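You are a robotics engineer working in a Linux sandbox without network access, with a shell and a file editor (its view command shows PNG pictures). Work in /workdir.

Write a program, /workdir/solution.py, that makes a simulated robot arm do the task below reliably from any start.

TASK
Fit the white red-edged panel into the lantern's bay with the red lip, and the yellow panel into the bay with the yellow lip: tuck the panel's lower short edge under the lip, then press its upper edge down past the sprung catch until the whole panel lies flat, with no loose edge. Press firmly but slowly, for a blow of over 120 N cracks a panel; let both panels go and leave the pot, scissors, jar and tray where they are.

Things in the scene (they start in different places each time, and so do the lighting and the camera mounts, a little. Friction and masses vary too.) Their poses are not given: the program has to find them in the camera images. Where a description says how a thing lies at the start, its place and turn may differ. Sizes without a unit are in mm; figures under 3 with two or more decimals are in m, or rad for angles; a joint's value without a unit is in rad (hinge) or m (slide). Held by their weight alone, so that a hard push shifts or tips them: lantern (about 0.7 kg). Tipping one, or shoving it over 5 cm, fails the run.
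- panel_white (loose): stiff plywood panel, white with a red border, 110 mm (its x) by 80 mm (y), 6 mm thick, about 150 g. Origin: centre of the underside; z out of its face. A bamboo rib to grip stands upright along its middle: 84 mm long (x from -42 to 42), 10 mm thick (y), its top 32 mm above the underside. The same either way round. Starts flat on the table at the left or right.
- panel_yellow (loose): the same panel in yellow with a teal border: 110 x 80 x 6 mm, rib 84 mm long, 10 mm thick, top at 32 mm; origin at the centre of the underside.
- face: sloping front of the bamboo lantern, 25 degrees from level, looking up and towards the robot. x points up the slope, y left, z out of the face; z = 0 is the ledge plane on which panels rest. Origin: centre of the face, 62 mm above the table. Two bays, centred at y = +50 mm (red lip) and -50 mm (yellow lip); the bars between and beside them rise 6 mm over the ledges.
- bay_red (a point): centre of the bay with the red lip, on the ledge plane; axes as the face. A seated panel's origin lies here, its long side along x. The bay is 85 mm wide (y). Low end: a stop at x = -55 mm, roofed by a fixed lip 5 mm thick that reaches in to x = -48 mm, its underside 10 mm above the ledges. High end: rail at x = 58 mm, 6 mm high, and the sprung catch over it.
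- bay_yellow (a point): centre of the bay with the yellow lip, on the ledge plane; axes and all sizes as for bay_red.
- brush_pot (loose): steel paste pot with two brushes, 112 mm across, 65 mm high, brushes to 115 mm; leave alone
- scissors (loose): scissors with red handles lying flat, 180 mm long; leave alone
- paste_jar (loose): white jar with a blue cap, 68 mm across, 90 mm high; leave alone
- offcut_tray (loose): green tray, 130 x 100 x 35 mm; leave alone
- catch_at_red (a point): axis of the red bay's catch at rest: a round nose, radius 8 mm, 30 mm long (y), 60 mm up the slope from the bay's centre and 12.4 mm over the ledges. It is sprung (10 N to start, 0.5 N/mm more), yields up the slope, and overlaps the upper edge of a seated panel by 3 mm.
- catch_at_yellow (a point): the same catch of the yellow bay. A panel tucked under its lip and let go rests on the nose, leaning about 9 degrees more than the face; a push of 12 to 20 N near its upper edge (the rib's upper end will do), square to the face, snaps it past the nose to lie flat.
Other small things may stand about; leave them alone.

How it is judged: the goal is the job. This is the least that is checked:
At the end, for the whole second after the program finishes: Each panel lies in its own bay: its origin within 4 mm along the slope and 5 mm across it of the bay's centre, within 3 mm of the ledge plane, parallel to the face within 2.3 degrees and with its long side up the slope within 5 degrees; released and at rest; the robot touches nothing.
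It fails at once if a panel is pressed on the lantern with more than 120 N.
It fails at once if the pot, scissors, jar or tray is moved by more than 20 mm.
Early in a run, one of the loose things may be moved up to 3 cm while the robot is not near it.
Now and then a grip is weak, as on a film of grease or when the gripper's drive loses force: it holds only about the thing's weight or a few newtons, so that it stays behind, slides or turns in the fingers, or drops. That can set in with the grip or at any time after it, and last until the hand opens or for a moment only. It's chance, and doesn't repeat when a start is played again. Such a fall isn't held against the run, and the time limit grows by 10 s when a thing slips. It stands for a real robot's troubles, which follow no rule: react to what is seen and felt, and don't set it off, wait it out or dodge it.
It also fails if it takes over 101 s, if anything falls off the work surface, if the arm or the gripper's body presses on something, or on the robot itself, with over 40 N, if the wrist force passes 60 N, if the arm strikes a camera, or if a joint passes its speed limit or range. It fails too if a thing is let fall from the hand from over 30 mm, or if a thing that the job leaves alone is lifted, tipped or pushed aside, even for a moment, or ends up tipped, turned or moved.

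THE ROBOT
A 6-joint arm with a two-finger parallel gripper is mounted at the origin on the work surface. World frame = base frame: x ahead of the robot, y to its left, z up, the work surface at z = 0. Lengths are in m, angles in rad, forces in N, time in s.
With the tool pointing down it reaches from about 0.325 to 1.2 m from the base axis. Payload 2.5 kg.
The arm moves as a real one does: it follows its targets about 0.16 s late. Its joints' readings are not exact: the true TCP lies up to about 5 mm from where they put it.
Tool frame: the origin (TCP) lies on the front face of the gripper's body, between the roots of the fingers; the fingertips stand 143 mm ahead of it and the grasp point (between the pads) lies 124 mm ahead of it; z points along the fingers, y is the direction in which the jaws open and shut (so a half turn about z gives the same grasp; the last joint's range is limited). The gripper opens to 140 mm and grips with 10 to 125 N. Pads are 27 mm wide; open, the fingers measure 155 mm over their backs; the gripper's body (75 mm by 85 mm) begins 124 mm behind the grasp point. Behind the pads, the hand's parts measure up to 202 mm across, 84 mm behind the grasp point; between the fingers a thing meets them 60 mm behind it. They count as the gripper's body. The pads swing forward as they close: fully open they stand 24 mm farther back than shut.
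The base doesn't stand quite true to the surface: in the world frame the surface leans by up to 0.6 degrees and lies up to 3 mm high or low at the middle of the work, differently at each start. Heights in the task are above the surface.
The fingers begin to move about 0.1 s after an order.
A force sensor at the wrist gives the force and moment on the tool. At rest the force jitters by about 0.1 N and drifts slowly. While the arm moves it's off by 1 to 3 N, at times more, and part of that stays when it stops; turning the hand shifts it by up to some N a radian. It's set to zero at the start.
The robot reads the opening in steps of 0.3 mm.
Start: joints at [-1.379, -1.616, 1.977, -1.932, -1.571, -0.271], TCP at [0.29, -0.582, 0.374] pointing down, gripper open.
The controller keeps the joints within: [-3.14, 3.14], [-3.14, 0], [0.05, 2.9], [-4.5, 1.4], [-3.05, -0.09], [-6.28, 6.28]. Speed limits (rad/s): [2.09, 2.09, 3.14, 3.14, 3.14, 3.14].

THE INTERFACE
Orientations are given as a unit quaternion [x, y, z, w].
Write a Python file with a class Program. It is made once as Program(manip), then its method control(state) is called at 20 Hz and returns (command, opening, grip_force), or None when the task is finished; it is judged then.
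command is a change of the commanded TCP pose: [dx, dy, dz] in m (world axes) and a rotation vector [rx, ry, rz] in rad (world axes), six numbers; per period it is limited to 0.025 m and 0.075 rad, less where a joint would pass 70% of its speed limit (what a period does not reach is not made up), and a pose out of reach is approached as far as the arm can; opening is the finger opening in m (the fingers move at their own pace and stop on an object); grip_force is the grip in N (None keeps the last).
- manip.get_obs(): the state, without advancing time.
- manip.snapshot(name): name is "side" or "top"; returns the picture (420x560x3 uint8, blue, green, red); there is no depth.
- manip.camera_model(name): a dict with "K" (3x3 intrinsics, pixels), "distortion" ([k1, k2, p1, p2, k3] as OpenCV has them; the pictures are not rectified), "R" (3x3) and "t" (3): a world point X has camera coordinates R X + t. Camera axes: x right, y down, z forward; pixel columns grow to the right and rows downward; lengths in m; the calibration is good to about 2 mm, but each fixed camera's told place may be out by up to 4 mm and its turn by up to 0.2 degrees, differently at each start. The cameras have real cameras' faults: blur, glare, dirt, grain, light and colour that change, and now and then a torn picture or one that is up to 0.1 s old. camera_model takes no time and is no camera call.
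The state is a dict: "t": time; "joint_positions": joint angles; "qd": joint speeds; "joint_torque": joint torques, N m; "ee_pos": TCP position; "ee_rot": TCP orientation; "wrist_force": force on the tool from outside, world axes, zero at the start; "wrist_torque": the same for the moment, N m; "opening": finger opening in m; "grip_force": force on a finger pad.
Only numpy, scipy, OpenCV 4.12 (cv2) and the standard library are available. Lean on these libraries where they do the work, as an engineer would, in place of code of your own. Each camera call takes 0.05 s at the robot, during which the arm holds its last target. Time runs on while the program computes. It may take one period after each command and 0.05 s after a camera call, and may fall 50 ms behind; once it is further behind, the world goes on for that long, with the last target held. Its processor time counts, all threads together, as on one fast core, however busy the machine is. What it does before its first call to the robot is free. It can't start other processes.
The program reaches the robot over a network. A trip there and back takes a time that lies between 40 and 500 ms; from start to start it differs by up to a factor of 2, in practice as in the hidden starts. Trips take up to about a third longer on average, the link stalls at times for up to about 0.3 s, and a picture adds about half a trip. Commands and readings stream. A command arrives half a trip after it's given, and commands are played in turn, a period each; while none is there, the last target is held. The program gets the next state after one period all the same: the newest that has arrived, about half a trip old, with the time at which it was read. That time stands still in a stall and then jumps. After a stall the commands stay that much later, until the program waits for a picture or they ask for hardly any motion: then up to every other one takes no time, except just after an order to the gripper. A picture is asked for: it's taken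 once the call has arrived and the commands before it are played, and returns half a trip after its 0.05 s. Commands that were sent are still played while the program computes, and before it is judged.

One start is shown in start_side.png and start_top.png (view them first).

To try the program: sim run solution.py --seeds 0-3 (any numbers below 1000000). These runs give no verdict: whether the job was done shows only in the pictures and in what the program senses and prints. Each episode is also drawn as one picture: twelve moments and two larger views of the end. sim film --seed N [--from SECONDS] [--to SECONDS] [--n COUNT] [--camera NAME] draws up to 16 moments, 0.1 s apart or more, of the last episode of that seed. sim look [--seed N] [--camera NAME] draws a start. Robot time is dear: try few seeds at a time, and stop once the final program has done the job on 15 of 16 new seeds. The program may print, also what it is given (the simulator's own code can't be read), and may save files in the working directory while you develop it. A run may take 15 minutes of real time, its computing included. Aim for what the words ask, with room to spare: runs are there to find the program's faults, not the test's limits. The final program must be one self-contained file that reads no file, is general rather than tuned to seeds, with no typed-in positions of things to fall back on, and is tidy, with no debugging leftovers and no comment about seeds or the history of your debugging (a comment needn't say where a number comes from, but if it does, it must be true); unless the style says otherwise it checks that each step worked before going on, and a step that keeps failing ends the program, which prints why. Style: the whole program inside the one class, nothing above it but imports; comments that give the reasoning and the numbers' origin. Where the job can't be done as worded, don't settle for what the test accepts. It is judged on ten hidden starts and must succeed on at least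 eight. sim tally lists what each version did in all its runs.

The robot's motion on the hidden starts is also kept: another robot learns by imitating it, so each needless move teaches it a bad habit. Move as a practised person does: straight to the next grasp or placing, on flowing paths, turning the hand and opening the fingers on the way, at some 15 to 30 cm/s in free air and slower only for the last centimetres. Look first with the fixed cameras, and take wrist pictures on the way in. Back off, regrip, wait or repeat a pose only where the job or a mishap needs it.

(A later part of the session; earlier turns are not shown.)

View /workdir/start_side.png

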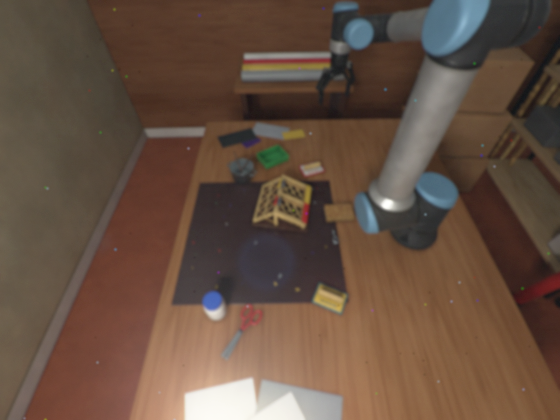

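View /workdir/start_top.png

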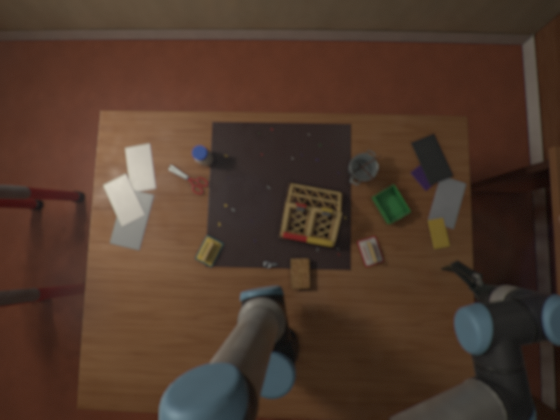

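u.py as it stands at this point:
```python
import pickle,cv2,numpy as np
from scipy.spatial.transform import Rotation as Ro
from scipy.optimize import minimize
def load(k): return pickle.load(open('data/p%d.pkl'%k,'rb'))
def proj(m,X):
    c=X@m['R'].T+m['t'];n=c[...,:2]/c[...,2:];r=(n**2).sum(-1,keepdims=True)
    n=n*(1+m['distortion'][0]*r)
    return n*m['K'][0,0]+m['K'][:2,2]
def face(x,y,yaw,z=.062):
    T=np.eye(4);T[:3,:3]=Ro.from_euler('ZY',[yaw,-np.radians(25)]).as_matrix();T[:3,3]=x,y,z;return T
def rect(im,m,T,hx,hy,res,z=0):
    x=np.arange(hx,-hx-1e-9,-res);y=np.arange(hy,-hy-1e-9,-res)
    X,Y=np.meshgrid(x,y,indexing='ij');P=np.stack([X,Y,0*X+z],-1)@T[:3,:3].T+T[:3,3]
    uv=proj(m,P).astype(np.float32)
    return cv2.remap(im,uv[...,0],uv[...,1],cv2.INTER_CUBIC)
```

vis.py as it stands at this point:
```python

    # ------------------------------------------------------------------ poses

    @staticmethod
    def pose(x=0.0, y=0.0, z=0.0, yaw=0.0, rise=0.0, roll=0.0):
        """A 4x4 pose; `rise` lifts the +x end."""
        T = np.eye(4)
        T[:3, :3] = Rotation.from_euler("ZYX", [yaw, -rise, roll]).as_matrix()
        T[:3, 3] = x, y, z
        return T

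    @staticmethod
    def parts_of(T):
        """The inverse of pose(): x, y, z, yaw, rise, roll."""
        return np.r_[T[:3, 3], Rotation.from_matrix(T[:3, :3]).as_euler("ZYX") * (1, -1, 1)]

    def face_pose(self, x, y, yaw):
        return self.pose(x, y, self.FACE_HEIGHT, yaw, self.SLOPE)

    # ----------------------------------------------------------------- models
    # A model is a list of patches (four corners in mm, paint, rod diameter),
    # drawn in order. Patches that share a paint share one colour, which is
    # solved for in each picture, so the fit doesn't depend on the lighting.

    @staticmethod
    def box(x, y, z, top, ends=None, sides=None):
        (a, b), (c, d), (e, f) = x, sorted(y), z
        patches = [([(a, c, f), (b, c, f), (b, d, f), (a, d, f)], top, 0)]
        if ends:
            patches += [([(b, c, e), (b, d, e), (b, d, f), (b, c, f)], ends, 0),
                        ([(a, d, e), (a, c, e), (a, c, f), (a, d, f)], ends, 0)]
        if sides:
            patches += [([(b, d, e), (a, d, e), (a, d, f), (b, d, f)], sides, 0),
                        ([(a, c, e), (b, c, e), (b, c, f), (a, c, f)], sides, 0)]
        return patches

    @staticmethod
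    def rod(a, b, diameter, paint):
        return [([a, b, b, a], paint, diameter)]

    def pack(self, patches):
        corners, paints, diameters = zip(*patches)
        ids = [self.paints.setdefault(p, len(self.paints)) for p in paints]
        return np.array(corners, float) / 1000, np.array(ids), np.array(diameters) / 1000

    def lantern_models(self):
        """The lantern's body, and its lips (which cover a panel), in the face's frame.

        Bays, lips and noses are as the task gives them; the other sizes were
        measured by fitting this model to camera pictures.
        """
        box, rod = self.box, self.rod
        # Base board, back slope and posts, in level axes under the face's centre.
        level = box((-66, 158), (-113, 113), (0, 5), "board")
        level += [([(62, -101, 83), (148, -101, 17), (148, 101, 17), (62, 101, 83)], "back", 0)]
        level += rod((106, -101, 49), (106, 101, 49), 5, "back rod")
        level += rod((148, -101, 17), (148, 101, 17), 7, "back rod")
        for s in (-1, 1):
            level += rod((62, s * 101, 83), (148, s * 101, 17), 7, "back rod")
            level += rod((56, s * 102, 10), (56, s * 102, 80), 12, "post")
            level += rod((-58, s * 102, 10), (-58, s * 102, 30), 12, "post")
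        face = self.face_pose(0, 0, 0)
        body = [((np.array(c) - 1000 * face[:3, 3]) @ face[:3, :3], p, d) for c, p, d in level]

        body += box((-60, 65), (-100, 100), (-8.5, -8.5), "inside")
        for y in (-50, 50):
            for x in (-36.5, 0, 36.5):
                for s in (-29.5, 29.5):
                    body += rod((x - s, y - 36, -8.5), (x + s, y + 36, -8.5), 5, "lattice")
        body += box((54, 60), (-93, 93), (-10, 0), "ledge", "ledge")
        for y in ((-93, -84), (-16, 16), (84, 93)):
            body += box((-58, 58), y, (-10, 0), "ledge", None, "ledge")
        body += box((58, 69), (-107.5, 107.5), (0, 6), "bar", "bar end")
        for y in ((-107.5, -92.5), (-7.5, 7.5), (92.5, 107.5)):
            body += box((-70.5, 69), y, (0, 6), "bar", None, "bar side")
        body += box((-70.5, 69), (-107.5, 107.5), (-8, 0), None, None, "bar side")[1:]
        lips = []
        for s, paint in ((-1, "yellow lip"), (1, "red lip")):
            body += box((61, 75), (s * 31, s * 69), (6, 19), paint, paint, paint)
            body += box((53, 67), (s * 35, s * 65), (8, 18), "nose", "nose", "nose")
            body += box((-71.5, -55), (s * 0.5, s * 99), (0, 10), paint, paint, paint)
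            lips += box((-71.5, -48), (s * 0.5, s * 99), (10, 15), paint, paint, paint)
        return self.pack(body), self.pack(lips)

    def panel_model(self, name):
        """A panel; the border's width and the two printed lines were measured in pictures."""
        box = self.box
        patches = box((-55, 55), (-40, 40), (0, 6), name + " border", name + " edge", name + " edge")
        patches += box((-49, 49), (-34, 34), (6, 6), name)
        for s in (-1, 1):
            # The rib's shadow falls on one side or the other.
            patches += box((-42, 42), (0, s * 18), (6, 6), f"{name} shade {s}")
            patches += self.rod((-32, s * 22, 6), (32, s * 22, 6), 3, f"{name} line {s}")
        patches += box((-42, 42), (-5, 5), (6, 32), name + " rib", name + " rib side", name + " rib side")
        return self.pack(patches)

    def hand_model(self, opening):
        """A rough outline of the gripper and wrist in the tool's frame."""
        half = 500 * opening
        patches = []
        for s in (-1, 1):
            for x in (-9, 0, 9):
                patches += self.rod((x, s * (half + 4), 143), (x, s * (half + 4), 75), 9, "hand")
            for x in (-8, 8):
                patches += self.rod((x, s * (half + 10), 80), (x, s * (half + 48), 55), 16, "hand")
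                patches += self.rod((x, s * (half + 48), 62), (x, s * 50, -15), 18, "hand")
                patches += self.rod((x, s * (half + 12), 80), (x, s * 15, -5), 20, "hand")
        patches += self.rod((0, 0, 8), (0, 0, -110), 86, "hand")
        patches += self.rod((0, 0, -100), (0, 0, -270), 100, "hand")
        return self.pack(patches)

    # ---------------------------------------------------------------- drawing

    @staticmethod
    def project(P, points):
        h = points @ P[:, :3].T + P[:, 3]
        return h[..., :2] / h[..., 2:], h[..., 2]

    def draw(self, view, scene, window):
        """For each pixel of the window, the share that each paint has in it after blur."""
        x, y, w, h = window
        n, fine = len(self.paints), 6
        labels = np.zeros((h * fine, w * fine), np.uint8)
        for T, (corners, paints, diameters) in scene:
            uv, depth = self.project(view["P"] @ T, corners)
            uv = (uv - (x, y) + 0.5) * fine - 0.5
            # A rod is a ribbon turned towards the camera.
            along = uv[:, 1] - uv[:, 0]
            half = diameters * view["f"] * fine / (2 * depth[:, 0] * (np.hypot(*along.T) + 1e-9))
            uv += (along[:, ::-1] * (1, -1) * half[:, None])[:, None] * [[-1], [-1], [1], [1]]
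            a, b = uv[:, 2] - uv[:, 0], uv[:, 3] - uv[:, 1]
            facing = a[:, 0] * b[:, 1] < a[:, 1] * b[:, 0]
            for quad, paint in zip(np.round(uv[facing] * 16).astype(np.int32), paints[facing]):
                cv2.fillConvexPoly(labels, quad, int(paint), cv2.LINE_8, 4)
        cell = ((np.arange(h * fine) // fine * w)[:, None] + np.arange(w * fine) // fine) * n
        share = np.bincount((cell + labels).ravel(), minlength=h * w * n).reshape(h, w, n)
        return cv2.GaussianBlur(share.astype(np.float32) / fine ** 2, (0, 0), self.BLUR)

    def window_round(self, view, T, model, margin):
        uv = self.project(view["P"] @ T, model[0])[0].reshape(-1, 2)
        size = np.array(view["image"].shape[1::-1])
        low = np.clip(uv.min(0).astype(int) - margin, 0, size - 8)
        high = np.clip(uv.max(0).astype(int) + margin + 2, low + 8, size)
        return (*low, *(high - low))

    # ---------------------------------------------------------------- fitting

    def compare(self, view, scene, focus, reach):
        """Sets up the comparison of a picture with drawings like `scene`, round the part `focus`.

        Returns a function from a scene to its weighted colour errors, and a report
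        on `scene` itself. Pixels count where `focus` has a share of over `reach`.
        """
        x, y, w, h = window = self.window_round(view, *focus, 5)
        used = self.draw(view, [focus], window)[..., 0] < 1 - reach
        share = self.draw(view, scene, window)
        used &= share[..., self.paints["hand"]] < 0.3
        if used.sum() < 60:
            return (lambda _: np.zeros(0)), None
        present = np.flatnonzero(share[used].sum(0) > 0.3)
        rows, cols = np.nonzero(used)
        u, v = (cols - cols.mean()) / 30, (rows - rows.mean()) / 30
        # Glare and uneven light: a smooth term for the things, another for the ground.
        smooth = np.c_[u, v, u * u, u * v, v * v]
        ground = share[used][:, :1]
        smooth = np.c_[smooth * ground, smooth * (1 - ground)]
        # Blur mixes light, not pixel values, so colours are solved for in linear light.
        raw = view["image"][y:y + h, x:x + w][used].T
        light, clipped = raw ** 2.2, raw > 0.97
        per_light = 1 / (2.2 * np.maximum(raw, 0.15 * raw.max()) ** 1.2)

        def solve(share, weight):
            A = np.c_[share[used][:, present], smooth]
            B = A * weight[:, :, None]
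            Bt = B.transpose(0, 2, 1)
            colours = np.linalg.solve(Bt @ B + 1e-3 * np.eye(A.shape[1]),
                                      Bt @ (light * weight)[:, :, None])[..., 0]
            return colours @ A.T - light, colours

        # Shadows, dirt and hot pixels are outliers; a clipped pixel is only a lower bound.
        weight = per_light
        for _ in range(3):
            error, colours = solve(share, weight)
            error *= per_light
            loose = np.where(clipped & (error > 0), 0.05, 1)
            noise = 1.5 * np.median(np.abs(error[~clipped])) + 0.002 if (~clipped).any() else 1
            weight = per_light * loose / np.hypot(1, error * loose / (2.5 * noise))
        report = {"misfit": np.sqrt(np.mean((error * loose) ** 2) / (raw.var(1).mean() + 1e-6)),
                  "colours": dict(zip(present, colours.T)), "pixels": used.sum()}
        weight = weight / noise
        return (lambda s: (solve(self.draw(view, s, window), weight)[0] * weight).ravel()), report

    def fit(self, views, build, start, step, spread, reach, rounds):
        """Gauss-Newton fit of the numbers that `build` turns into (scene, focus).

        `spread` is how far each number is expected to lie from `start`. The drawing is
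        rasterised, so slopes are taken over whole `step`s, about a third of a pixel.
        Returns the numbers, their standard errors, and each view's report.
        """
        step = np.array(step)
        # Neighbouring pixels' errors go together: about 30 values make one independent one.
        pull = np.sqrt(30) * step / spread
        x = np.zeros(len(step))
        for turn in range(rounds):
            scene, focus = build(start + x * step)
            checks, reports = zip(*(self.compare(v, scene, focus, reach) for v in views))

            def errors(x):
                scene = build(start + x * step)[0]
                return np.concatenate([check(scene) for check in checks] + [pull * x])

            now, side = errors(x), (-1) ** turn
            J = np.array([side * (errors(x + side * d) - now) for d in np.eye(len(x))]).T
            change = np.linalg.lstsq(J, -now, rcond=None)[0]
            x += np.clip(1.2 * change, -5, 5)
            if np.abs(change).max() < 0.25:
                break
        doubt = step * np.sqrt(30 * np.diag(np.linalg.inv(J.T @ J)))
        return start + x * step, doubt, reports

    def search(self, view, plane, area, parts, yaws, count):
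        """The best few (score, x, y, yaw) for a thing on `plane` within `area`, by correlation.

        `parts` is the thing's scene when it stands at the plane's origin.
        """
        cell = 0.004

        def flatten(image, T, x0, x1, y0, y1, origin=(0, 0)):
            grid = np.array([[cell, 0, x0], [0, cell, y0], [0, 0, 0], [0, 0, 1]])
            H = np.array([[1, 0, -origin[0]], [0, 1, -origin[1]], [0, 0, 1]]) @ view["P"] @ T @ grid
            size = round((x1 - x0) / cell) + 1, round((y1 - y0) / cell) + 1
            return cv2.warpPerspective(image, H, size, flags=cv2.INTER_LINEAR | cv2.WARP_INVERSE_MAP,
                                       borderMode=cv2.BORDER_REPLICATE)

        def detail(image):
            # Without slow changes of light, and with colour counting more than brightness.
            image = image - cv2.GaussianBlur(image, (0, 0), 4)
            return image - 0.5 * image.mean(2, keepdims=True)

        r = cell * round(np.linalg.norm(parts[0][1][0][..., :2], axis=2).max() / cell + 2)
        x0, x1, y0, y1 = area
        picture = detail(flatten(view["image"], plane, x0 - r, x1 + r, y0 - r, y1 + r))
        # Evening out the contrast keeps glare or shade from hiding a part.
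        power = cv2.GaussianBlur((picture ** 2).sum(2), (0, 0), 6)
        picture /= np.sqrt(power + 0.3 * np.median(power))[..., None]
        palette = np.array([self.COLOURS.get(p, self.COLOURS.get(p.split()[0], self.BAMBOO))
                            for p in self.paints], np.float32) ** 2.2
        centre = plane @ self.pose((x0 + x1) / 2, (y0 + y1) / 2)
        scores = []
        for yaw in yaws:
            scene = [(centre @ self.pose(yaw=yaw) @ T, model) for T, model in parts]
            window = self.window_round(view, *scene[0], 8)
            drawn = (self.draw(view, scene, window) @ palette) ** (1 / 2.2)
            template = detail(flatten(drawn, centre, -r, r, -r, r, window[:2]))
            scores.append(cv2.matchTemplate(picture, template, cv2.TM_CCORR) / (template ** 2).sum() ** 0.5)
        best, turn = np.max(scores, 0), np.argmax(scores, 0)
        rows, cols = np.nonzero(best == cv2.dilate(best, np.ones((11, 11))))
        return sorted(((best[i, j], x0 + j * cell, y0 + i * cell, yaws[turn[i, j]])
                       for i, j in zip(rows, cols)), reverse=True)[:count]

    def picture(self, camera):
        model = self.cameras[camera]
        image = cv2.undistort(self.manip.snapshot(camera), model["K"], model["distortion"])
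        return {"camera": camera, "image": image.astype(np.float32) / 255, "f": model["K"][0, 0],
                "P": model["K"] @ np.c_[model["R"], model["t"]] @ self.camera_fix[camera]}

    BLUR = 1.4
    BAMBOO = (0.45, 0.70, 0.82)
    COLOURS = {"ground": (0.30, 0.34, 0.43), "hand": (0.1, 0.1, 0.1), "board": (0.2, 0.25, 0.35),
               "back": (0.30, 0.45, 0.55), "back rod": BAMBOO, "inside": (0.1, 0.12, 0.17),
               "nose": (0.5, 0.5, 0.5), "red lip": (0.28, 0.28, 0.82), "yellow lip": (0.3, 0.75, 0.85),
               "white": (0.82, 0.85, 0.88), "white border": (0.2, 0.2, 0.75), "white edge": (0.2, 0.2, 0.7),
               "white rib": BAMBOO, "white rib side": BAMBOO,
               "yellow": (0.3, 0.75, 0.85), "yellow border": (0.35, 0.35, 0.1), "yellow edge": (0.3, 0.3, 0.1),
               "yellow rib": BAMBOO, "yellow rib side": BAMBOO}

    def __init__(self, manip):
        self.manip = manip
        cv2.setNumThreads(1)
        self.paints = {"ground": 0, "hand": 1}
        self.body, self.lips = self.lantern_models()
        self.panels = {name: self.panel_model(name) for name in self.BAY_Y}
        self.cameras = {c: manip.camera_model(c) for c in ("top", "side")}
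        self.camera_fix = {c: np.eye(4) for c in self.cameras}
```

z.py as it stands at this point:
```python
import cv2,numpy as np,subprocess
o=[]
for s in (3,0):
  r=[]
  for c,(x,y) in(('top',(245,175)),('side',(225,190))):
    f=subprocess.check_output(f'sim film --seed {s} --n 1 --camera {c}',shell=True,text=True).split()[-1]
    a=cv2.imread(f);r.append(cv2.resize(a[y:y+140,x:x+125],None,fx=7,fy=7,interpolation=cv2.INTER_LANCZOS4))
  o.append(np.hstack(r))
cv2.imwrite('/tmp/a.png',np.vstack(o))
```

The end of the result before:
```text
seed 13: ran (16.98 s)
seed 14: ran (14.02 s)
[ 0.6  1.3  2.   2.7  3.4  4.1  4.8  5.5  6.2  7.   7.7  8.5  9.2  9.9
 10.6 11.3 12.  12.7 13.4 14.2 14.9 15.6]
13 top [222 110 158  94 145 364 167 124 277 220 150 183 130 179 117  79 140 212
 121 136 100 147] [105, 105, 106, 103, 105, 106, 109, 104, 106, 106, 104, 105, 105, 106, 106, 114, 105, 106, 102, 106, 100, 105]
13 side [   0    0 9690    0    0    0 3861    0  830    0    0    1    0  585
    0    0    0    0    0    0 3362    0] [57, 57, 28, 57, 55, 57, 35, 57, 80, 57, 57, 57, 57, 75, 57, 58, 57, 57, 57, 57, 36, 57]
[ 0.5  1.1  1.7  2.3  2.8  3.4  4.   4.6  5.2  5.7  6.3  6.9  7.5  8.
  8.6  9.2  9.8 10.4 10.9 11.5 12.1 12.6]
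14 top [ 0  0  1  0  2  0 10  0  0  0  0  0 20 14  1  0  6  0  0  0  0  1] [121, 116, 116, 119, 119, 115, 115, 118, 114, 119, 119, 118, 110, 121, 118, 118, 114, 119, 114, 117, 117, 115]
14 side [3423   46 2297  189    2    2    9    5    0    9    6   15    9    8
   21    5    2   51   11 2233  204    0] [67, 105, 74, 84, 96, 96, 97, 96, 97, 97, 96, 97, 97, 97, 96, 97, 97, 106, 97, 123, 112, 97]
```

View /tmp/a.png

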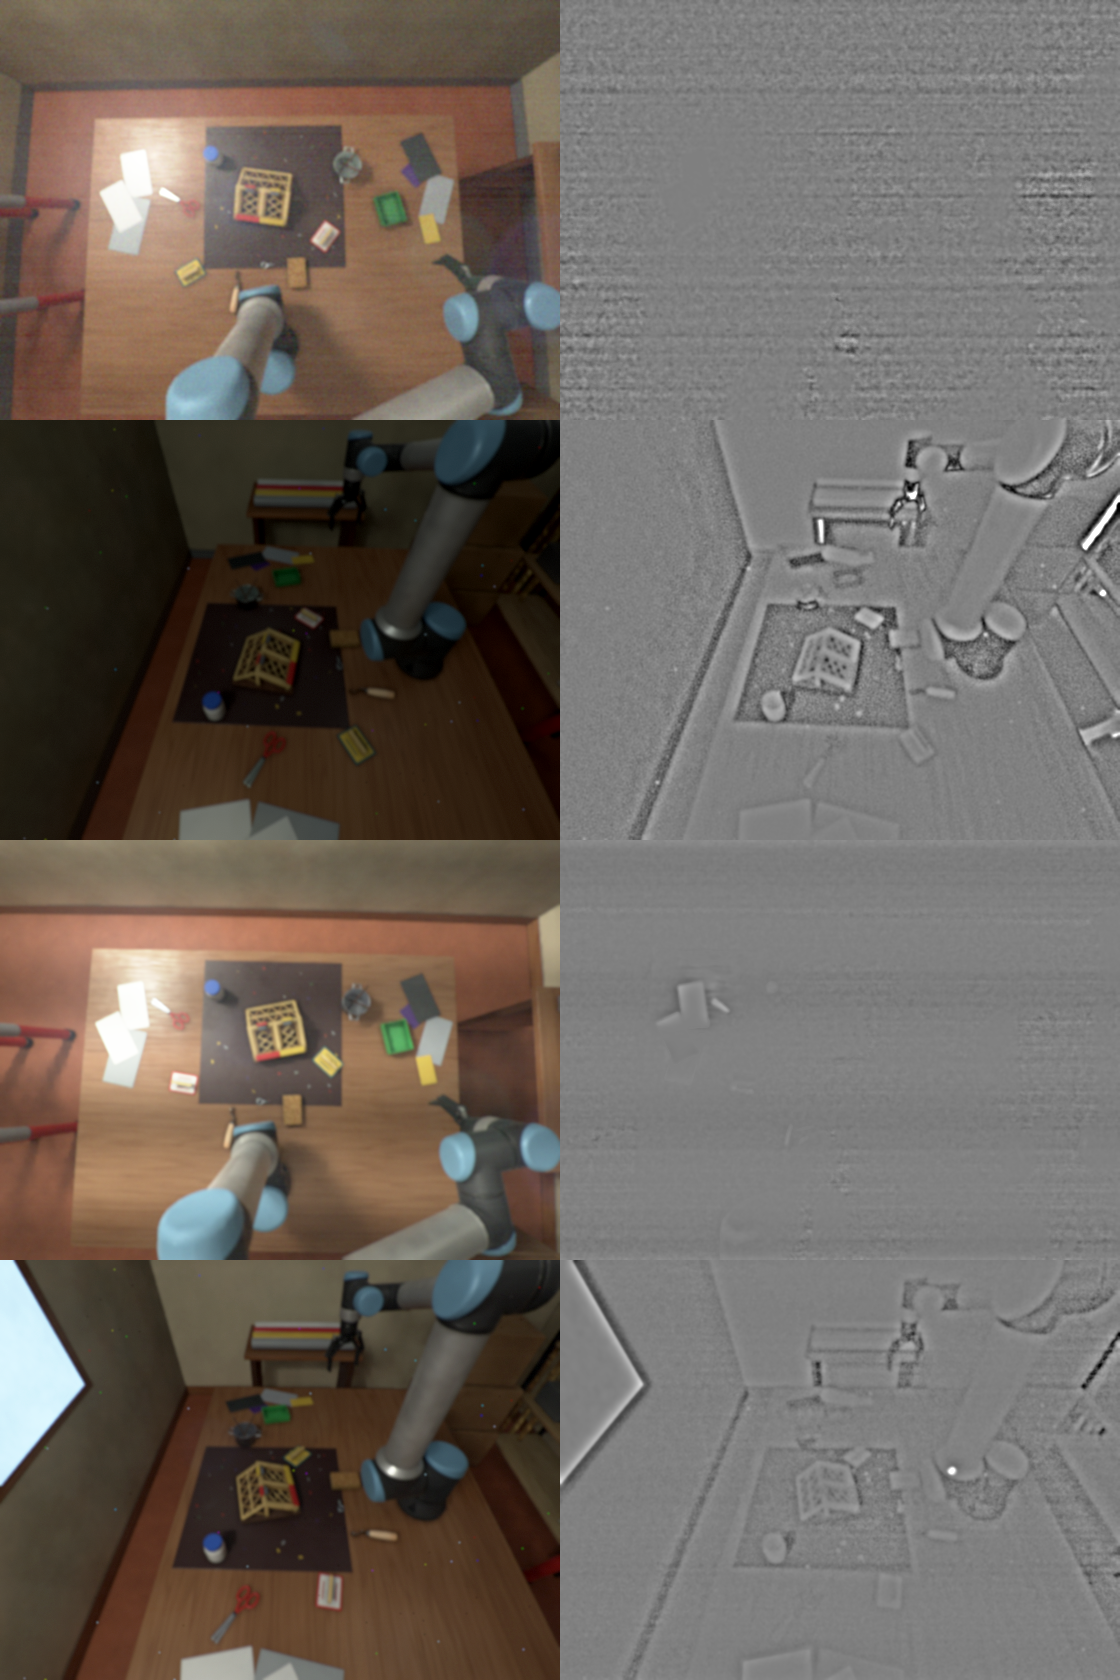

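```bash
cd /workdir; cat > build1.py <<'PYE'
vis=open('vis.py').read()
mid=vis[vis.index('    # ------------------------------------------------------------------ poses'):vis.index('    def search(')]
head='''import cv2
import numpy as np
from numpy.linalg import inv, norm
from scipy.interpolate import BPoly, interp1d
from scipy.spatial.transform import Rotation, Slerp


class Program:
    """Fits the two panels into the lantern's bays.

    A pixel is 4 mm, cameras and arm disagree by several mm, and a bay leaves 2.5 mm of
    play. So poses come from fitting drawn models to both pictures, and the held panel is
    measured once more just over its bay, where the errors of cameras, arm and grasp cancel.
    The ledge, the stop and the seat are then found by touch, without letting go of the rib.
    """

    DT = 0.05
    SLOPE = np.radians(25)
    FACE_HEIGHT = 0.062
    BAY_Y = {"white": 0.05, "yellow": -0.05}

    # The held panel's place in its bay is (x, y, z, tilt) of its lower edge's underside.
    # At 15 degrees the upper end passes 6 mm over the nose while the lower edge lands 8 mm
    # short of the lip; at 12.5 degrees the edge has 2 mm of headroom under the lip.
    HOVER = np.array([-0.028, 0, 0.020, np.radians(15)])
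    LAND_X = -0.040
    TUCK_TILT = np.radians(12.5)

    OPEN = 0.040        # 15 mm on each side of the rib, yet within the panel's outline
    GRIP = 60.0         # measured: the rib doesn't turn under the forces of seating
    TRIES = 5           # for each panel

    BLUR = 1.4          # pixels; measured, about the same in both cameras
    LIKE = 0.55         # likeness from which a fitted model counts as seen
    # Rough colours (blue, green, red), used to search for things and to recognise them.
    BAMBOO = (0.45, 0.70, 0.82)
    COLOURS = {
        "ground": (0.30, 0.34, 0.43), "hand": (0.1, 0.1, 0.1), "board": (0.2, 0.25, 0.35),
        "back": (0.30, 0.45, 0.55), "back rod": BAMBOO, "inside": (0.1, 0.12, 0.17),
        "nose": (0.5, 0.5, 0.5), "red lip": (0.28, 0.28, 0.82), "yellow lip": (0.3, 0.75, 0.85),
        "white": (0.82, 0.85, 0.88), "white border": (0.2, 0.2, 0.7), "white edge": (0.2, 0.2, 0.7),
        "yellow": (0.3, 0.75, 0.85), "yellow border": (0.35, 0.35, 0.1), "yellow edge": (0.3, 0.3, 0.1),
        "white rib": BAMBOO, "white rib side": BAMBOO, "yellow rib": BAMBOO, "yellow rib side": BAMBOO,
    }

    class Mishap(Exception):
        """A step didn't work; the panel has to be found and taken again."""

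    def __init__(self, manip):
        cv2.setNumThreads(1)
        self.manip = manip
        self.paints = {"ground": 0, "hand": 1}
        self.body, self.lips = self.lantern_models()
        self.models = {name: self.panel_model(name) for name in self.BAY_Y}
        self.palette = np.array([self.COLOURS.get(p, self.COLOURS.get(p.split()[0], self.BAMBOO))
                                 for p in self.paints], np.float32) ** 2.2
        self.cameras = {c: manip.camera_model(c) for c in ("top", "side")}
        self.camera_fix = {c: np.eye(4) for c in self.cameras}
        self.face = None                # pose of the lantern's face
        self.panels = {}                # poses of the panels that lie somewhere
        self.in_hand = None             # pose of the tool in the held panel's frame
        self.aside = 0.0                # how far left of its readings the cameras see the hand
        self.state = self.target = self.home = None
        self.forces = []
        self.opening, self.grip = 0.14, self.GRIP
        self.steps = self.job()

    def control(self, state):
        self.state = state
        self.forces = self.forces[-5:] + [state["wrist_force"]]
        return next(self.steps, None)

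'''
mid=mid.replace('np.linalg.inv(','inv(')
mid=mid.replace('''        Returns a function from a scene to its weighted colour errors, and a report
        on `scene` itself. Pixels count where `focus` has a share of over `reach`.
''','''        Returns a function from a scene to its weighted colour errors, and the likeness
        of `scene` itself. Pixels count where `focus` has a share of over `reach`.
''').replace('''        used = self.draw(view, [focus], window)[..., 0] < 1 - reach
        share = self.draw(view, scene, window)
        used &= share[..., self.paints["hand"]] < 0.3
        if used.sum() < 60:
            return (lambda _: np.zeros(0)), None
''','''        cover = 1 - self.draw(view, [focus], window)[..., 0]
        share = self.draw(view, scene, window)
        used = (cover > reach) & (share[..., self.paints["hand"]] < 0.3)
        if (used & (cover > 0.5)).sum() < 60:
            return (lambda _: np.zeros(0)), 0.0
''').replace('''        report = {"misfit": np.sqrt(np.mean((error * loose) ** 2) / (raw.var(1).mean() + 1e-6)),
                  "colours": dict(zip(present, colours.T)), "pixels": used.sum()}
        weight = weight / noise
        return (lambda s: (solve(self.draw(view, s, window), weight)[0] * weight).ravel()), report
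''','''        weight = weight / noise

        # Free colours would fit many things. The likeness is the correlation with the drawing
        # in its usual colours, leaving out what the ground and the light can explain.
        inner = cover[used] > 0.5
        others = np.c_[np.ones(len(u)), u, v, ground, share[used][:, self.paints["hand"]]][inner]
        both = np.c_[raw.T, (share[used] @ self.palette) ** (1 / 2.2)][inner]
        both -= others @ np.linalg.lstsq(others, both, rcond=None)[0]
        seen, drawn = self.colourful(both[:, :3]), self.colourful(both[:, 3:])
        likeness = (seen * drawn).sum() / (norm(seen) * norm(drawn) + 1e-9)
        return (lambda s: (solve(self.draw(view, s, window), weight) * weight).ravel()), likeness

    @staticmethod
    def colourful(image):
        """Makes colour count for more than brightness, which shadows change."""
        return image - 0.7 * image.mean(-1, keepdims=True)
''').replace("return colours @ A.T - light, colours","return colours @ A.T - light").replace('''            error, colours = solve(share, weight)
            error *= per_light
''','''            error = solve(share, weight) * per_light
''').replace("Returns the numbers, their standard errors, and each view's report.","Returns the numbers and each view's likeness.").replace("checks, reports","checks, likeness").replace('''        doubt = step * np.sqrt(30 * np.diag(inv(J.T @ J)))
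        return start + x * step, doubt, reports
''','''        return start + x * step, np.array(likeness)
''').replace('''        x, y, w, h = window
        n, fine = len(self.paints), 6
''','''        x, y, w, h = window
        n, fine = len(self.paints), 6
        P = self.camera_matrix(view)
''').replace('self.project(view["P"] @ T, corners)','self.project(P @ T, corners)').replace('self.project(view["P"] @ T, model[0])','self.project(self.camera_matrix(view) @ T, model[0])').replace('''    @staticmethod
    def project(''','''    def camera_matrix(self, view):
        return view["P"] @ self.camera_fix[view["camera"]]

    @staticmethod
    def project(''')
tail='''    def search(self, views, plane, area, parts, yaws):
        """The likeliest (score, x, y, yaw) of a thing on `plane` within `area`, by correlation.

        `parts` is the thing's scene when it stands at the plane's origin.
        """
        cell = 0.005
        x0, x1, y0, y1 = area
        r = cell * round(norm(parts[0][1][0][..., :2], axis=2).max() / cell + 2)
        centre = plane @ self.pose((x0 + x1) / 2, (y0 + y1) / 2)

        def detail(image, P, left, right, low, high):
            # The picture as it lies on the plane, without slow changes of light.
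            H = P @ np.array([[cell, 0, left], [0, cell, low], [0, 0, 0], [0, 0, 1]])
            size = round((right - left) / cell) + 1, round((high - low) / cell) + 1
            flat = cv2.warpPerspective(image, H, size, flags=cv2.INTER_LINEAR | cv2.WARP_INVERSE_MAP,
                                       borderMode=cv2.BORDER_REPLICATE)
            return self.colourful(flat - cv2.GaussianBlur(flat, (0, 0), 3))

        scores = [0] * len(yaws)
        for view in views:
            P = self.camera_matrix(view)
            picture = detail(view["image"], P @ plane, x0 - r, x1 + r, y0 - r, y1 + r)
            # Evening out the contrast keeps glare or shade from hiding a thing.
            power = cv2.GaussianBlur((picture ** 2).sum(2), (0, 0), 5)
            picture /= np.sqrt(power + 0.3 * np.median(power) + 1e-9)[..., None]
            for i, yaw in enumerate(yaws):
                scene = [(centre @ self.pose(yaw=yaw) @ T, model) for T, model in parts]
                window = self.window_round(view, *scene[0], 8)
                drawn = (self.draw(view, scene, window) @ self.palette) ** (1 / 2.2)
                crop = np.array([[1, 0, -window[0]], [0, 1, -window[1]], [0, 0, 1]])
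                template = detail(drawn, crop @ P @ centre, -r, r, -r, r)
                score = cv2.matchTemplate(picture, template / norm(template), cv2.TM_CCORR)
                # The cameras may disagree by a cell or so.
                scores[i] = scores[i] + score + cv2.dilate(score, np.ones((3, 3)))
        best, turn = np.max(scores, 0), np.argmax(scores, 0)
        peaks = zip(*np.nonzero(best == cv2.dilate(best, np.ones((9, 9)))))
        return sorted(((best[i, j], x0 + j * cell, y0 + i * cell, yaws[turn[i, j]]) for i, j in peaks),
                      reverse=True)[:3]

    # ----------------------------------------------------------------- seeing

    def look(self):
        views = []
        for camera, model in self.cameras.items():
            K = model["K"]
            image = cv2.undistort(self.manip.snapshot(camera), K, model["distortion"])
            views.append({"camera": camera, "image": image.astype(np.float32) / 255,
                          "f": K[0, 0], "P": K @ np.c_[model["R"], model["t"]]})
        self.state = self.manip.get_obs()
        return views

    def scene(self, face, panels, held=None, hand=None):
        """Everything that is modelled, from back to front."""
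        lying = [(T, self.models[name]) for name, T in panels.items()]
        return ([part for part in lying if part[0][2, 3] < 0.01] + [(face, self.body)]
                + [part for part in lying if part[0][2, 3] >= 0.01] + [(face, self.lips)]
                + ([held] if held else []) + [hand or self.hand()])

    def hand(self):
        return self.tool(), self.hand_model(self.state["opening"])

    def see_lantern(self, views, afresh=False):
        """Updates the lantern's pose, and makes both cameras agree on it. True if seen."""
        hand = self.hand()

        def build(x):
            face = self.face_pose(*x)
            return self.scene(face, self.panels, hand=hand), (face, self.body)

        if afresh:
            # The face looks towards the robot, within its reach.
            slope = self.pose(rise=self.SLOPE)
            start = self.search(views, self.pose(z=self.FACE_HEIGHT), (0.4, 0.8, -0.27, 0.27),
                                [(slope, self.body), (slope, self.lips)],
                                np.radians(np.arange(-36, 37, 12)))[0][1:]
        else:
            start = self.parts_of(self.face)[[0, 1, 3]]
        fits = [self.fit([view], build, np.array(start), [0.0013, 0.0013, 0.013], 1, 0.03, 10)
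                for view in views]
        seen = {view["camera"]: x for view, (x, like) in zip(views, fits) if like[0] > self.LIKE}
        if len(seen) < (2 if afresh else 1):
            return False
        self.face = self.face_pose(*np.mean(list(seen.values()), 0))
        for camera, x in seen.items():
            self.camera_fix[camera] = self.camera_fix[camera] @ self.face_pose(*x) @ inv(self.face)
        return True

    def fit_panel(self, views, name, T, flat):
        """Fits a lying panel from the pose T, flat on the table or else free: (likeness, pose)."""
        hand = self.hand()
        free = [0, 1, 3] if flat else list(range(6))

        def placed(x):
            change = np.zeros(6)
            change[free] = x
            return T @ self.pose(*change)

        def build(x):
            return (self.scene(self.face, {**self.panels, name: placed(x)}, hand=hand),
                    (placed(x), self.models[name]))

        step = np.array([0.0013] * 3 + [0.025] * 3)[free]
        spread = np.array([0.02, 0.02, 0.01, 0.3, 0.15, 0.1])[free]
        x, like = self.fit(views, build, np.zeros(len(free)), step, spread, 0.15, 10)
        if flat and like.min() < self.LIKE:
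            # One camera is enough for a panel on the table, if the other is blocked or dazzled.
            x, like = self.fit([views[like.argmax()]], build, x, step, spread, 0.15, 6)
            return 0.9 * like[0], placed(x)
        return like.mean(), placed(x)

    def see_panel(self, views, name, anywhere=False):
        """Updates a panel's pose, searching if it isn't where it was. True if seen.

        With `anywhere` it has been dropped or put down, so it may lie on the lantern or askew.
        """
        fits = []
        if name in self.panels:
            last = self.panels[name]
            flat = last[2, 3] == 0
            fits.append(self.fit_panel(views, name, last, flat))
            if fits[0][0] > self.LIKE + 0.15 and norm(fits[0][1][:3, 3] - last[:3, 3]) < 0.012:
                self.panels[name] = fits[0][1]
                return True
        # The template's perspective holds over one half of the table.
        places = [(np.eye(4), (0.25, 0.75, -0.55, 0)), (np.eye(4), (0.25, 0.75, 0, 0.55))]
        if anywhere:
            places.append((self.face @ self.pose(z=0.010), (-0.08, 0.06, -0.11, 0.11)))
        top = self.pose(z=0.006)
        found = [(score, base @ self.pose(x, y, yaw=yaw)) for base, area in places
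                 for score, x, y, yaw in self.search(views, base @ top, area, [(inv(top), self.models[name])],
                                                     np.radians(np.arange(0, 180, 18)))]
        found.sort(key=lambda f: -f[0])
        for score, T in found[:4]:
            if score > 0.75 * found[0][0]:
                fits.append(self.fit_panel(views, name, T, T[2, 3] == 0))
                if anywhere and T[2, 3] == 0 and self.gap(T) < 0.005 - T[2, 3] - 0.006:
                    fits.append(self.fit_panel(views, name, T, False))
        like, T = max(fits, key=lambda f: f[0])
        if like > self.LIKE:
            self.panels[name] = T
        return like > self.LIKE

    def see_held(self, views, name):
        """Measures how the panel sits in the hand, as the cameras see it. True if seen."""
        tool, model = self.tool(), self.models[name]
        expected = tool @ inv(self.in_hand)
        hand = self.hand_model(self.state["opening"])
        # The pads fix yaw and roll, but a slip can turn the rib about the grasp point.
        pivot = self.pose(z=0.024)

        def placed(x):
            return expected @ pivot @ self.pose(*x) @ inv(pivot)

        def build(x):
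            hand_pose = expected @ self.pose(0, x[1]) @ self.in_hand
            return (self.scene(self.face, self.panels, (placed(x), model), (hand_pose, hand)),
                    (placed(x), model))

        def fit(start, turn):
            return self.fit(views, build, start, [0.0013] * 3 + [0.025] * 3,
                            np.array([0.01, 0.008, 0.008, 0.01, turn, 0.01]), 0.03, 10)

        fits = []
        for rise in (0, 0.3, -0.3):
            fits.append(fit(np.array([0, 0, 0, 0, rise, 0.0]), 0.25))
            if fits[-1][1].min() > self.LIKE + 0.1:
                break
        x, like = max(fits, key=lambda f: f[1].sum())
        if like.min() < self.LIKE - 0.1 or like.max() < self.LIKE:
            return False
        if abs(x[4]) < np.radians(2.5):
            # So small a turn is the measurement's noise rather than a slip.
            x = fit(x * (1, 1, 1, 0, 0, 0), 0.01)[0]
        self.aside = x[1]
        self.in_hand = inv(placed(x)) @ tool
        return True

    def in_bay(self, name, T):
        """A panel's x, y, z, yaw, tilt and roll in its bay, taken at its lower edge."""
        T = inv(self.bay(name)) @ T
        if T[0, 0] < 0:
            T = T @ self.pose(yaw=np.pi)
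        return self.parts_of(T @ self.pose(-0.055))

    def bay(self, name):
        return self.face @ self.pose(y=self.BAY_Y[name])

    def between_bars(self, name):
        """Whether a lying panel has its lower edge on the ledges of its own bay."""
        x, y, z, yaw, tilt, roll = self.in_bay(name, self.panels[name])
        return (-0.060 < x < -0.035 and abs(y) < 0.0045 and abs(z) < 0.0045
                and abs(yaw) < 0.07 and abs(roll) < 0.05 and tilt < 0.28)

    def seated(self, name):
        # Resting on the nose it would lean by 9 degrees; nothing holds it in between.
        x, _, _, _, tilt, _ = self.in_bay(name, self.panels[name])
        return self.between_bars(name) and x < -0.051 and abs(tilt) < np.radians(4.5)

    def gap(self, T):
        """The least height of a panel's underside over the table or the lantern's hull."""
        grid = np.mgrid[-0.055:0.055:9j, -0.04:0.04:5j, 0:1].reshape(3, -1).T
        level = self.face @ self.pose(rise=-self.SLOPE)
        x, y, z = ((grid @ T[:3, :3].T + T[:3, 3] - level[:3, 3]) @ level[:3, :3]).T
        # The hull has 15 mm to spare at its sides; lips and catches stand out of the face.
        proud = np.where(x < -0.047, 0.015, np.where(x > 0.025, 0.021, 0.006))
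        roof = np.minimum(x * np.tan(self.SLOPE) + proud / np.cos(self.SLOPE), 0.055)
        over = (np.abs(y) < 0.128) & (x > -0.087) & (x < 0.173)
        return (z - np.where(over, roof, -self.FACE_HEIGHT)).min()

    # ----------------------------------------------------------------- moving

    def tool(self):
        T = np.eye(4)
        T[:3, :3] = Rotation.from_quat(self.state["ee_rot"]).as_matrix()
        T[:3, 3] = self.state["ee_pos"]
        return T

    def force(self, readings=2):
        return np.mean(self.forces[-readings:], 0)

    @staticmethod
    def turn_between(A, B):
        return Rotation.from_matrix(B[:3, :3] @ A[:3, :3].T).as_rotvec()

    def send(self, T):
        command = np.r_[T[:3, 3] - self.target[:3, 3], self.turn_between(self.target, T)]
        self.target = T
        yield command, self.opening, self.grip

    def hold(self, seconds, until=lambda: False):
        for _ in range(round(seconds / self.DT)):
            if until():
                break
            yield from self.send(self.target)

    def curve(self, start, goal, leave=(0, 0, 0), arrive=(0, 0, 0)):
        """Poses along an arc that sets out along `leave` and comes in from `arrive`."""
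        a, b = start[:3, 3], goal[:3, 3]
        u = np.linspace(0, 1, 80)

        def bezier(*points):
            return BPoly(np.array(points, float)[:, None], [0, 1])(u)

        poses = np.tile(np.eye(4), (len(u), 1, 1))
        poses[:, :3, 3] = bezier(a, a + np.multiply(leave, 0.6), a + leave,
                                 b + arrive, b + np.multiply(arrive, 0.6), b)
        # The hand turns in step with the crossing, not while it rises or comes down.
        turns = np.outer(bezier(0, 0, 0, 1, 1, 1), self.turn_between(start, goal))
        poses[:, :3, :3] = Rotation.from_rotvec(turns).as_matrix() @ start[:3, :3]
        return poses

    def follow(self, poses, speed=0.28, brake=0.4, stop=lambda: False):
        """Runs along tool poses, speeding up and braking evenly. False if `stop` ended it."""
        turns = Rotation.from_matrix(poses[:, :3, :3])
        # A radian counts as 0.24 m, which keeps turns under the controller's 1.5 rad/s.
        lengths = np.maximum(norm(np.diff(poses[:, :3, 3], axis=0), axis=1),
                             0.24 * (turns[1:] * turns[:-1].inv()).magnitude())
        s = np.r_[0, np.cumsum(lengths + 1e-9)]
        place, turn = interp1d(s, poses[:, :3, 3], axis=0), Slerp(s, turns)
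        done = v = 0.0
        while done < s[-1]:
            if stop():
                return False
            v = min(speed, v + 0.6 * self.DT, np.sqrt(2 * brake * (s[-1] - done)))
            done = min(s[-1], done + v * self.DT)
            T = np.eye(4)
            T[:3, :3], T[:3, 3] = turn(done).as_matrix(), place(done)
            yield from self.send(T)
        return True

    def travel(self, goal):
        """Moves the empty hand: out along the fingers, then over the lantern if it's in the way."""
        start, tips = self.target, self.pose(z=0.143)
        out = -start[:3, 2] * np.clip(0.19 - (start @ tips)[2, 3], 0, 0.10)
        for lift in np.arange(0, 0.2, 0.02):
            poses = self.curve(start @ tips, goal @ tips, out + (0, 0, lift), (0, 0, 0.02 + lift))
            # The open hand is no wider than a panel. A seated panel's rib stands 26 mm over the hull.
            away = [T for T in poses[::4] if norm(T[:2, 3] - poses[0, :2, 3]) > 0.05
                    and norm(T[:2, 3] - poses[-1, :2, 3]) > 0.03]
            if all(self.gap(self.pose(*T[:3, 3])) > 0.02 for T in away):
                break
        yield from self.follow(poses @ inv(tips))

    def creep(self, pose_at, measure, start, end, rate, lead, felt):
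        """Lowers a coordinate from `start` to `end` until `felt`. Returns (was it felt, last value).

        Readings are some 0.4 s behind the commands. A command is never more than `lead` ahead
        of the last reading, which bounds the force whatever the network does.
        """
        value, idle = start, 0.0
        while not felt():
            if idle > 1.0:
                return False, value
            wanted = min(value, max(end, value - rate * self.DT, measure() - lead(value)))
            idle = idle + self.DT if value - wanted < 0.02 * rate * self.DT else 0.0
            value = wanted
            yield from self.send(pose_at(value))
        return True, value

    # --------------------------------------------------------------- handling

    def empty(self):
        # The pads yield: the 10 mm rib reads about 6 mm in a firm grip.
        return self.state["opening"] < 0.003

    def weak(self):
        return self.state["grip_force"] < 0.3 * self.GRIP

    def grasp_for(self, name):
        """The tool's pose in the lying panel's frame, and that panel's pose, +x going up the slope."""
        hover = self.bay(name) @ self.edge_pose(self.HOVER)
        # Over the bay the hand leans towards the robot. If that would bring the wrist, 0.34 m
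        # behind the grasp point, within 0.30 m of the base, the rib is taken at a slant.
        for slant in np.radians(np.arange(0, 15, 2)):
            wrist = hover @ self.pose(z=0.035, rise=-slant) @ self.pose(z=0.34)
            if norm(wrist[:2, 3]) > 0.30:
                break
        # Fingertips 11 mm over the plywood, for the errors in height. A little above the
        # rib's middle, the panel's weight has only a short lever both level and tilted.
        tips = self.pose(0.006, 0, 0.017 + 0.0135 * np.sin(slant), rise=-slant)
        options = [(tips @ self.pose(z=0.142, yaw=a, roll=np.pi), self.panels[name] @ self.pose(yaw=b))
                   for a in (0, np.pi) for b in (0, np.pi)]
        return min(options, key=lambda o: norm(self.turn_between(self.target, o[1] @ o[0]))
                   + 3 * norm(self.turn_between(o[1], hover)))

    def edge_pose(self, edge):
        x, y, z, tilt = edge
        return self.pose(x, y, z, rise=tilt) @ self.pose(0.055)

    def lookout(self, name):
        """A pose on the way to the grasp from which the side camera sees the panel."""
        in_hand, panel = self.grasp_for(name)
        back = self.pose(y=-0.03, z=0.11) if panel[2, 3] < 0.01 else self.pose(-0.03, z=0.07)
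        return back @ panel @ in_hand

    def release(self):
        self.opening = self.OPEN
        yield from self.hold(1.5, lambda: self.state["opening"] > 0.02)
        self.grip = self.GRIP

    def take(self, name):
        self.in_hand, panel = self.grasp_for(name)
        if panel[2, 2] < np.cos(np.radians(45)):
            raise self.Mishap("it lies too steeply to be taken")
        grasp = panel @ self.in_hand
        if panel[2, 3] > 0.03:
            # On the lantern, the fingers should close without pushing the panel sideways.
            grasp = self.pose(*(-self.aside * self.face[:3, 1])) @ grasp
            self.in_hand = inv(panel) @ grasp
        rest = self.force()

        def blocked():
            return (self.force(1) - rest) @ grasp[:3, 2] < -12

        down = self.curve(self.target, grasp, arrive=-0.05 * grasp[:3, 2])
        if not (yield from self.follow(down, 0.16, 0.12, blocked)):
            self.target_back()
            raise self.Mishap("the fingers met something on the way down")
        yield from self.close()
        del self.panels[name]
        return panel

    def close(self):
        self.opening = 0.0
        yield from self.hold(2.0, lambda: self.state["opening"] < 0.012)
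        yield from self.hold(0.15, lambda: self.empty())
        if self.empty():
            raise self.Mishap("the fingers closed on nothing")

    def carry(self, name, panel):
        """Takes the panel to just over its bay, no higher than needed in case it drops."""
        hover = self.bay(name) @ self.edge_pose(self.HOVER)
        if panel[2, 3] > 0.03:
            # It may be under a lip: draw it out along its own plane first.
            out = self.face[:3, 0] - panel[:3, 2] * (self.face[:3, 0] @ panel[:3, 2])
            panel = self.pose(*(0.012 * out + 0.001 * panel[:3, 2])) @ panel
            yield from self.follow(self.curve(self.target, panel @ self.in_hand), 0.04)
        lifts = [(a, b) for a in np.arange(0.09, 0.26, 0.03) for b in np.arange(0.02, 0.12, 0.02)]
        for leave, arrive in sorted(lifts, key=sum):
            leave -= panel[2, 3]
            poses = self.curve(panel, hover, leave * panel[:3, 2], arrive * self.face[:3, 2])
            near_ends = [min(norm(T[:3, 3] - panel[:3, 3]), norm(T[:3, 3] - hover[:3, 3])) for T in poses]
            if all(self.gap(T) > min(0.02, 0.3 * d - 0.005)
                   for T, d in zip(poses[::3], near_ends[::3]) if d > 0.02):
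                break
        start, rest = self.target, self.force()

        def barely_lifted():
            return norm(self.target[:3, 3] - start[:3, 3]) < 0.025

        def trouble():
            return self.empty() or norm(self.force() - rest) > 25 or (self.weak() and barely_lifted())

        for _ in range(self.TRIES):
            if (yield from self.follow(poses @ self.in_hand, stop=trouble)):
                return
            if self.empty() or not barely_lifted():
                break
            # The grip went weak with the panel still on its place: take it afresh.
            self.opening = self.OPEN
            yield from self.follow(self.curve(self.target, start), 0.08)
            yield from self.release()
            yield from self.close()
        raise self.Mishap("it slipped out of the fingers" if self.empty() else "it couldn't be carried")

    def put_down(self):
        """Lowers a badly held panel onto what is under it; a light grip lets it settle."""
        self.grip = 10.0
        yield from self.hold(0.4)
        start, rest = self.target, self.force(4)
        fall = max(0.0, self.gap(start @ inv(self.in_hand))) + 0.010
        yield from self.creep(lambda z: self.pose(z=z) @ start, lambda: self.tool()[2, 3] - start[2, 3],
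                              0.0, -fall, 0.03, lambda _: 0.006,
                              lambda: self.force()[2] - rest[2] > 5 or self.empty())

    def insert(self, name, landed):
        """Lands the held panel's lower edge, slides it under the lip and presses the panel flat."""
        bay = self.bay(name)
        rest, rest_moment = self.force(3), self.state["wrist_torque"]

        def tool_at(*edge):
            return bay @ self.edge_pose(edge) @ self.in_hand

        def edge():
            return self.in_bay(name, self.tool() @ inv(self.in_hand))

        def felt():
            if self.empty() or self.weak():
                raise self.Mishap("the grip gave way in the bay")
            return (self.force() - rest) @ bay[:3, :3]

        if landed:
            x, y, z, _, tilt, _ = edge()
        else:
            x, y, tilt = self.LAND_X, 0.0, self.HOVER[3]
            for _ in range(3):
                yield from self.follow(self.curve(self.target, tool_at(x, y, 0.007, tilt)), 0.05, 0.2)
                touched, _ = yield from self.creep(
                    lambda z: tool_at(x, y, z, tilt), lambda: edge()[2], 0.007, -0.006, 0.02,
                    lambda z: 0.006 if z > 0.0025 else 0.002, lambda: felt()[2] > 2.5)
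                if not touched:
                    raise self.Mishap("the ledge wasn't felt")
                # Hand and arm yield by about 1 mm to 5 N here (measured).
                z = edge()[2] + felt()[2] / 5000
                if z < 0.0035:
                    break
                # 6 mm too high is a bar. The moment about the edge's middle shows on which side.
                lever = self.tool()[:3, 3] - (bay @ (x, y, z, 1))[:3]
                moment = self.state["wrist_torque"] - rest_moment + np.cross(lever, self.force(1) - rest)
                yield from self.follow(self.curve(self.target, tool_at(x, y, z + 0.002, tilt)), 0.05, 0.2)
                yield from self.hold(0.4)
                y -= 0.0025 * np.sign(moment @ bay[:3, 0])
            else:
                raise self.Mishap("it kept landing on a bar")
            # Just clear of the ledge there is no friction, so the stop can be felt.
            z += 0.0007
            yield from self.follow(self.curve(self.target, tool_at(x - 0.002, y, z, tilt)), 0.05, 0.3)
            x -= 0.002

        # The edge's upper corner meets the stop first. The lantern slides at about 2 N.
        stop_x = -0.055 + 0.006 * np.sin(self.TUCK_TILT)
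        first_x, first_tilt = x, tilt

        def tilt_at(x):
            return np.interp(x, [min(-0.051, first_x - 0.002), first_x], [self.TUCK_TILT, first_tilt])

        def at_stop():
            return felt()[0] > (1.2 if edge()[0] < first_x - 0.002 else 8)

        touched, x = yield from self.creep(
            lambda x: tool_at(x, y, z, tilt_at(x)), lambda: edge()[0], x, stop_x - 0.006, 0.015,
            lambda x: 0.006 if x > stop_x + 0.002 else 0.0018, at_stop)
        if not touched or edge()[0] > stop_x + 0.004:
            raise self.Mishap("the edge didn't reach the stop under the lip")
        # The last millimetre draws the lantern along the table, which lifts the ledge under the edge.
        z += (edge()[0] - x) * np.tan(self.SLOPE)
        tilt = tilt_at(x)

        def pressing(a):
            return tool_at(x - 0.006 * (np.sin(tilt) - np.sin(a)), y,
                           z - 0.001 * np.clip(1 - a / tilt, 0, 1), a)

        def flat():
            # The nose is passed between 9 and 4 degrees; the force after that is the ledge's.
            if norm(felt()) > 38:
                raise self.Mishap("the panel jammed on the catch")
            return edge()[4] < np.radians(3) and felt()[2] > 9

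        touched, _ = yield from self.creep(
            pressing, lambda: edge()[4], tilt, np.radians(-4.5), np.radians(8),
            lambda a: np.radians(3 if a > np.radians(1.5) else 1.3), flat)
        if not touched:
            raise self.Mishap("the panel wasn't felt to lie flat")

    # -------------------------------------------------------------------- job

    def place(self, name):
        """One try at a panel, from where it lies until it is let go."""
        landed = self.between_bars(name)
        panel = yield from self.take(name)
        if not landed:
            yield from self.carry(name, panel)
            yield from self.hold(0.35)
            if self.empty() or self.weak():
                raise self.Mishap("the grip gave way over the bay")
            if not any(self.see_held(self.look(), name) for _ in range(2)):
                raise self.Mishap("it wasn't seen in the hand")
            # The fingers need the rib between them, and the arm can't lean much farther.
            tips = self.in_hand @ (0, 0, 0.142, 1)
            slant = np.arcsin(-self.in_hand[0, 2])
            if abs(tips[0]) > 0.03 or tips[2] > 0.028 or not -0.14 < slant < 0.4:
                raise self.Mishap("it has slipped in the fingers")
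            yield from self.hold(0.15)
        yield from self.insert(name, landed)
        self.opening = self.OPEN
        yield from self.send(self.tool())
        yield from self.release()
        self.panels[name] = self.bay(name)

    def let_go(self, name):
        """After a mishap: eases off, lays the panel down if it is in the air, and opens."""
        yield from self.follow(self.curve(self.target, self.tool()))
        if name not in self.panels:
            if not self.empty():
                yield from self.put_down()
                self.panels[name] = self.target @ inv(self.in_hand)
        yield from self.release()

    def survey(self, names, anywhere):
        """Finds the lantern and these panels; from the start pose if the arm hides them here."""
        for attempt in range(4):
            if attempt == 2:
                yield from self.travel(self.home)
            views = self.look()
            if not (self.face is not None and self.see_lantern(views) or self.see_lantern(views, True)):
                continue
            if all([self.see_panel(views, name, anywhere) for name in names]):
                return True
        print("Stopping: can't find the lantern and the panels lying rib up.")
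        return False

    def job(self):
        self.target = self.home = self.tool()
        names = list(self.BAY_Y)
        if not (yield from self.survey(names, False)):
            return
        self.opening = self.OPEN
        tries = dict.fromkeys(names, 0)
        unchecked, over_panel = [], False
        while True:
            left = [name for name in names if not self.seated(name)]
            if not left and not unchecked:
                print("Both panels are seated.")
                return
            if left:
                name = min(left, key=lambda n: norm(self.panels[n][:2, 3] - self.target[:2, 3]))
                if not over_panel:
                    # One look on the way serves to check the last panel and to find this
                    # one again, which may have been moved.
                    yield from self.travel(self.lookout(name))
                    if not (yield from self.survey(unchecked + [name], True)):
                        return
                    unchecked = []
                    if norm((self.lookout(name) - self.target)[:3, 3]) > 0.06:
                        yield from self.travel(self.lookout(name))
                if tries[name] == self.TRIES:
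                    print(f"Stopping: the {name} panel isn't seated after {self.TRIES} tries.")
                    return
                tries[name] += 1
                over_panel = False
                try:
                    yield from self.place(name)
                    unchecked = [name]
                    continue
                except self.Mishap as mishap:
                    print(f"{name} panel, try {tries[name]}: {mishap}")
                    yield from self.let_go(name)
                    unchecked = [name]
            # Back off just far enough for the cameras to see what was left there.
            yield from self.follow(self.curve(self.target, self.pose(-0.03, z=0.01) @ self.target @ self.pose(z=-0.06),
                                              -0.05 * self.target[:3, 2]))
            if not (yield from self.survey(unchecked, True)):
                return
            name, unchecked = unchecked[0], []
            over_panel = not self.seated(name) and norm((self.lookout(name) - self.target)[:3, 3]) < 0.06
'''
tail=tail.replace("            self.target_back()\n","").replace("if anywhere and T[2, 3] == 0 and self.gap(T) < 0.005 - T[2, 3] - 0.006:\n","if anywhere and T[2, 3] == 0 and self.gap(T) < -0.001:\n                    # So near the lantern it may be leaning on it.\n")
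open('solution.py','w').write(head+mid+tail)
PYE
python3 build1.py
cat > t1.py <<'E'
from u import *
import time
from solution import Program
class M:
    def __init__(s,d):s.d=d
    def camera_model(s,c):return s.d[c+'_m']
    def snapshot(s,c):return s.d[c][0]
    def get_obs(s):return dict(ee_pos=np.array([.29,-.582,.374]),ee_rot=np.array([.85,-.526,0,0]),opening=.14)
np.set_printoptions(precision=3,suppress=True,linewidth=200)
class Q(Program):
    def fit(s,*a):
        r=Program.fit(s,*a);s.l.append(r[1].round(2).tolist());return r
for k in range(15):
    p=Q(M(load(k)));V=p.look();p.l=[];t=time.process_time()
    print(k,p.see_lantern(V,True),p.l,round(time.process_time()-t,2))
    for n in p.models:
        p.l=[];t=time.process_time();ok=p.see_panel(V,n);print('   ',n,ok,p.parts_of(p.panels[n])[[0,1,3]],p.l,round(time.process_time()-t,2),end=' ')
        T=p.panels.pop(n);f=[]
        for ar in((.25,.75,-.55,0),(.25,.75,0,.55)):f+=p.search(V,p.pose(z=.006),ar,[(p.pose(z=-.006),p.models[n])],np.radians(np.arange(0,180,18)))
        f.sort(reverse=True);print([(int(c[0]),round(float(p.fit_panel(V,n,p.pose(c[1],c[2],0,c[3]),True)[0]),2)) for c in f[:4]],end=' ')
        print([round(float(p.fit_panel(V,n,T@d,True)[0]),2) for d in(p.pose(.03),p.pose(0,.03),p.pose(0,.015),p.pose(yaw=1.5))]);p.panels[n]=T
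E
export OMP_NUM_THREADS=1 OPENBLAS_NUM_THREADS=1; python3 t1.py
```

```text
0 True [[0.8399999737739563], [0.8799999952316284]] 0.7
    white True [ 0.421 -0.177  0.027] [[0.46000000834465027, 0.8399999737739563], [0.8600000143051147]] 0.69 [(93, 0.78), (28, 0.32), (28, 0.39), (26, 0.8)] [0.39, -0.24, 0.72, 0.15]
Traceback (most recent call last):
  File "/workdir/t1.py", line 17, in <module>
    p.l=[];t=time.process_time();ok=p.see_panel(V,n);print('   ',n,ok,p.parts_of(p.panels[n])[[0,1,3]],p.l,round(time.process_time()-t,2),end=' ')
                                                                                 ~~~~~~~~^^^
KeyError: 'yellow'
```

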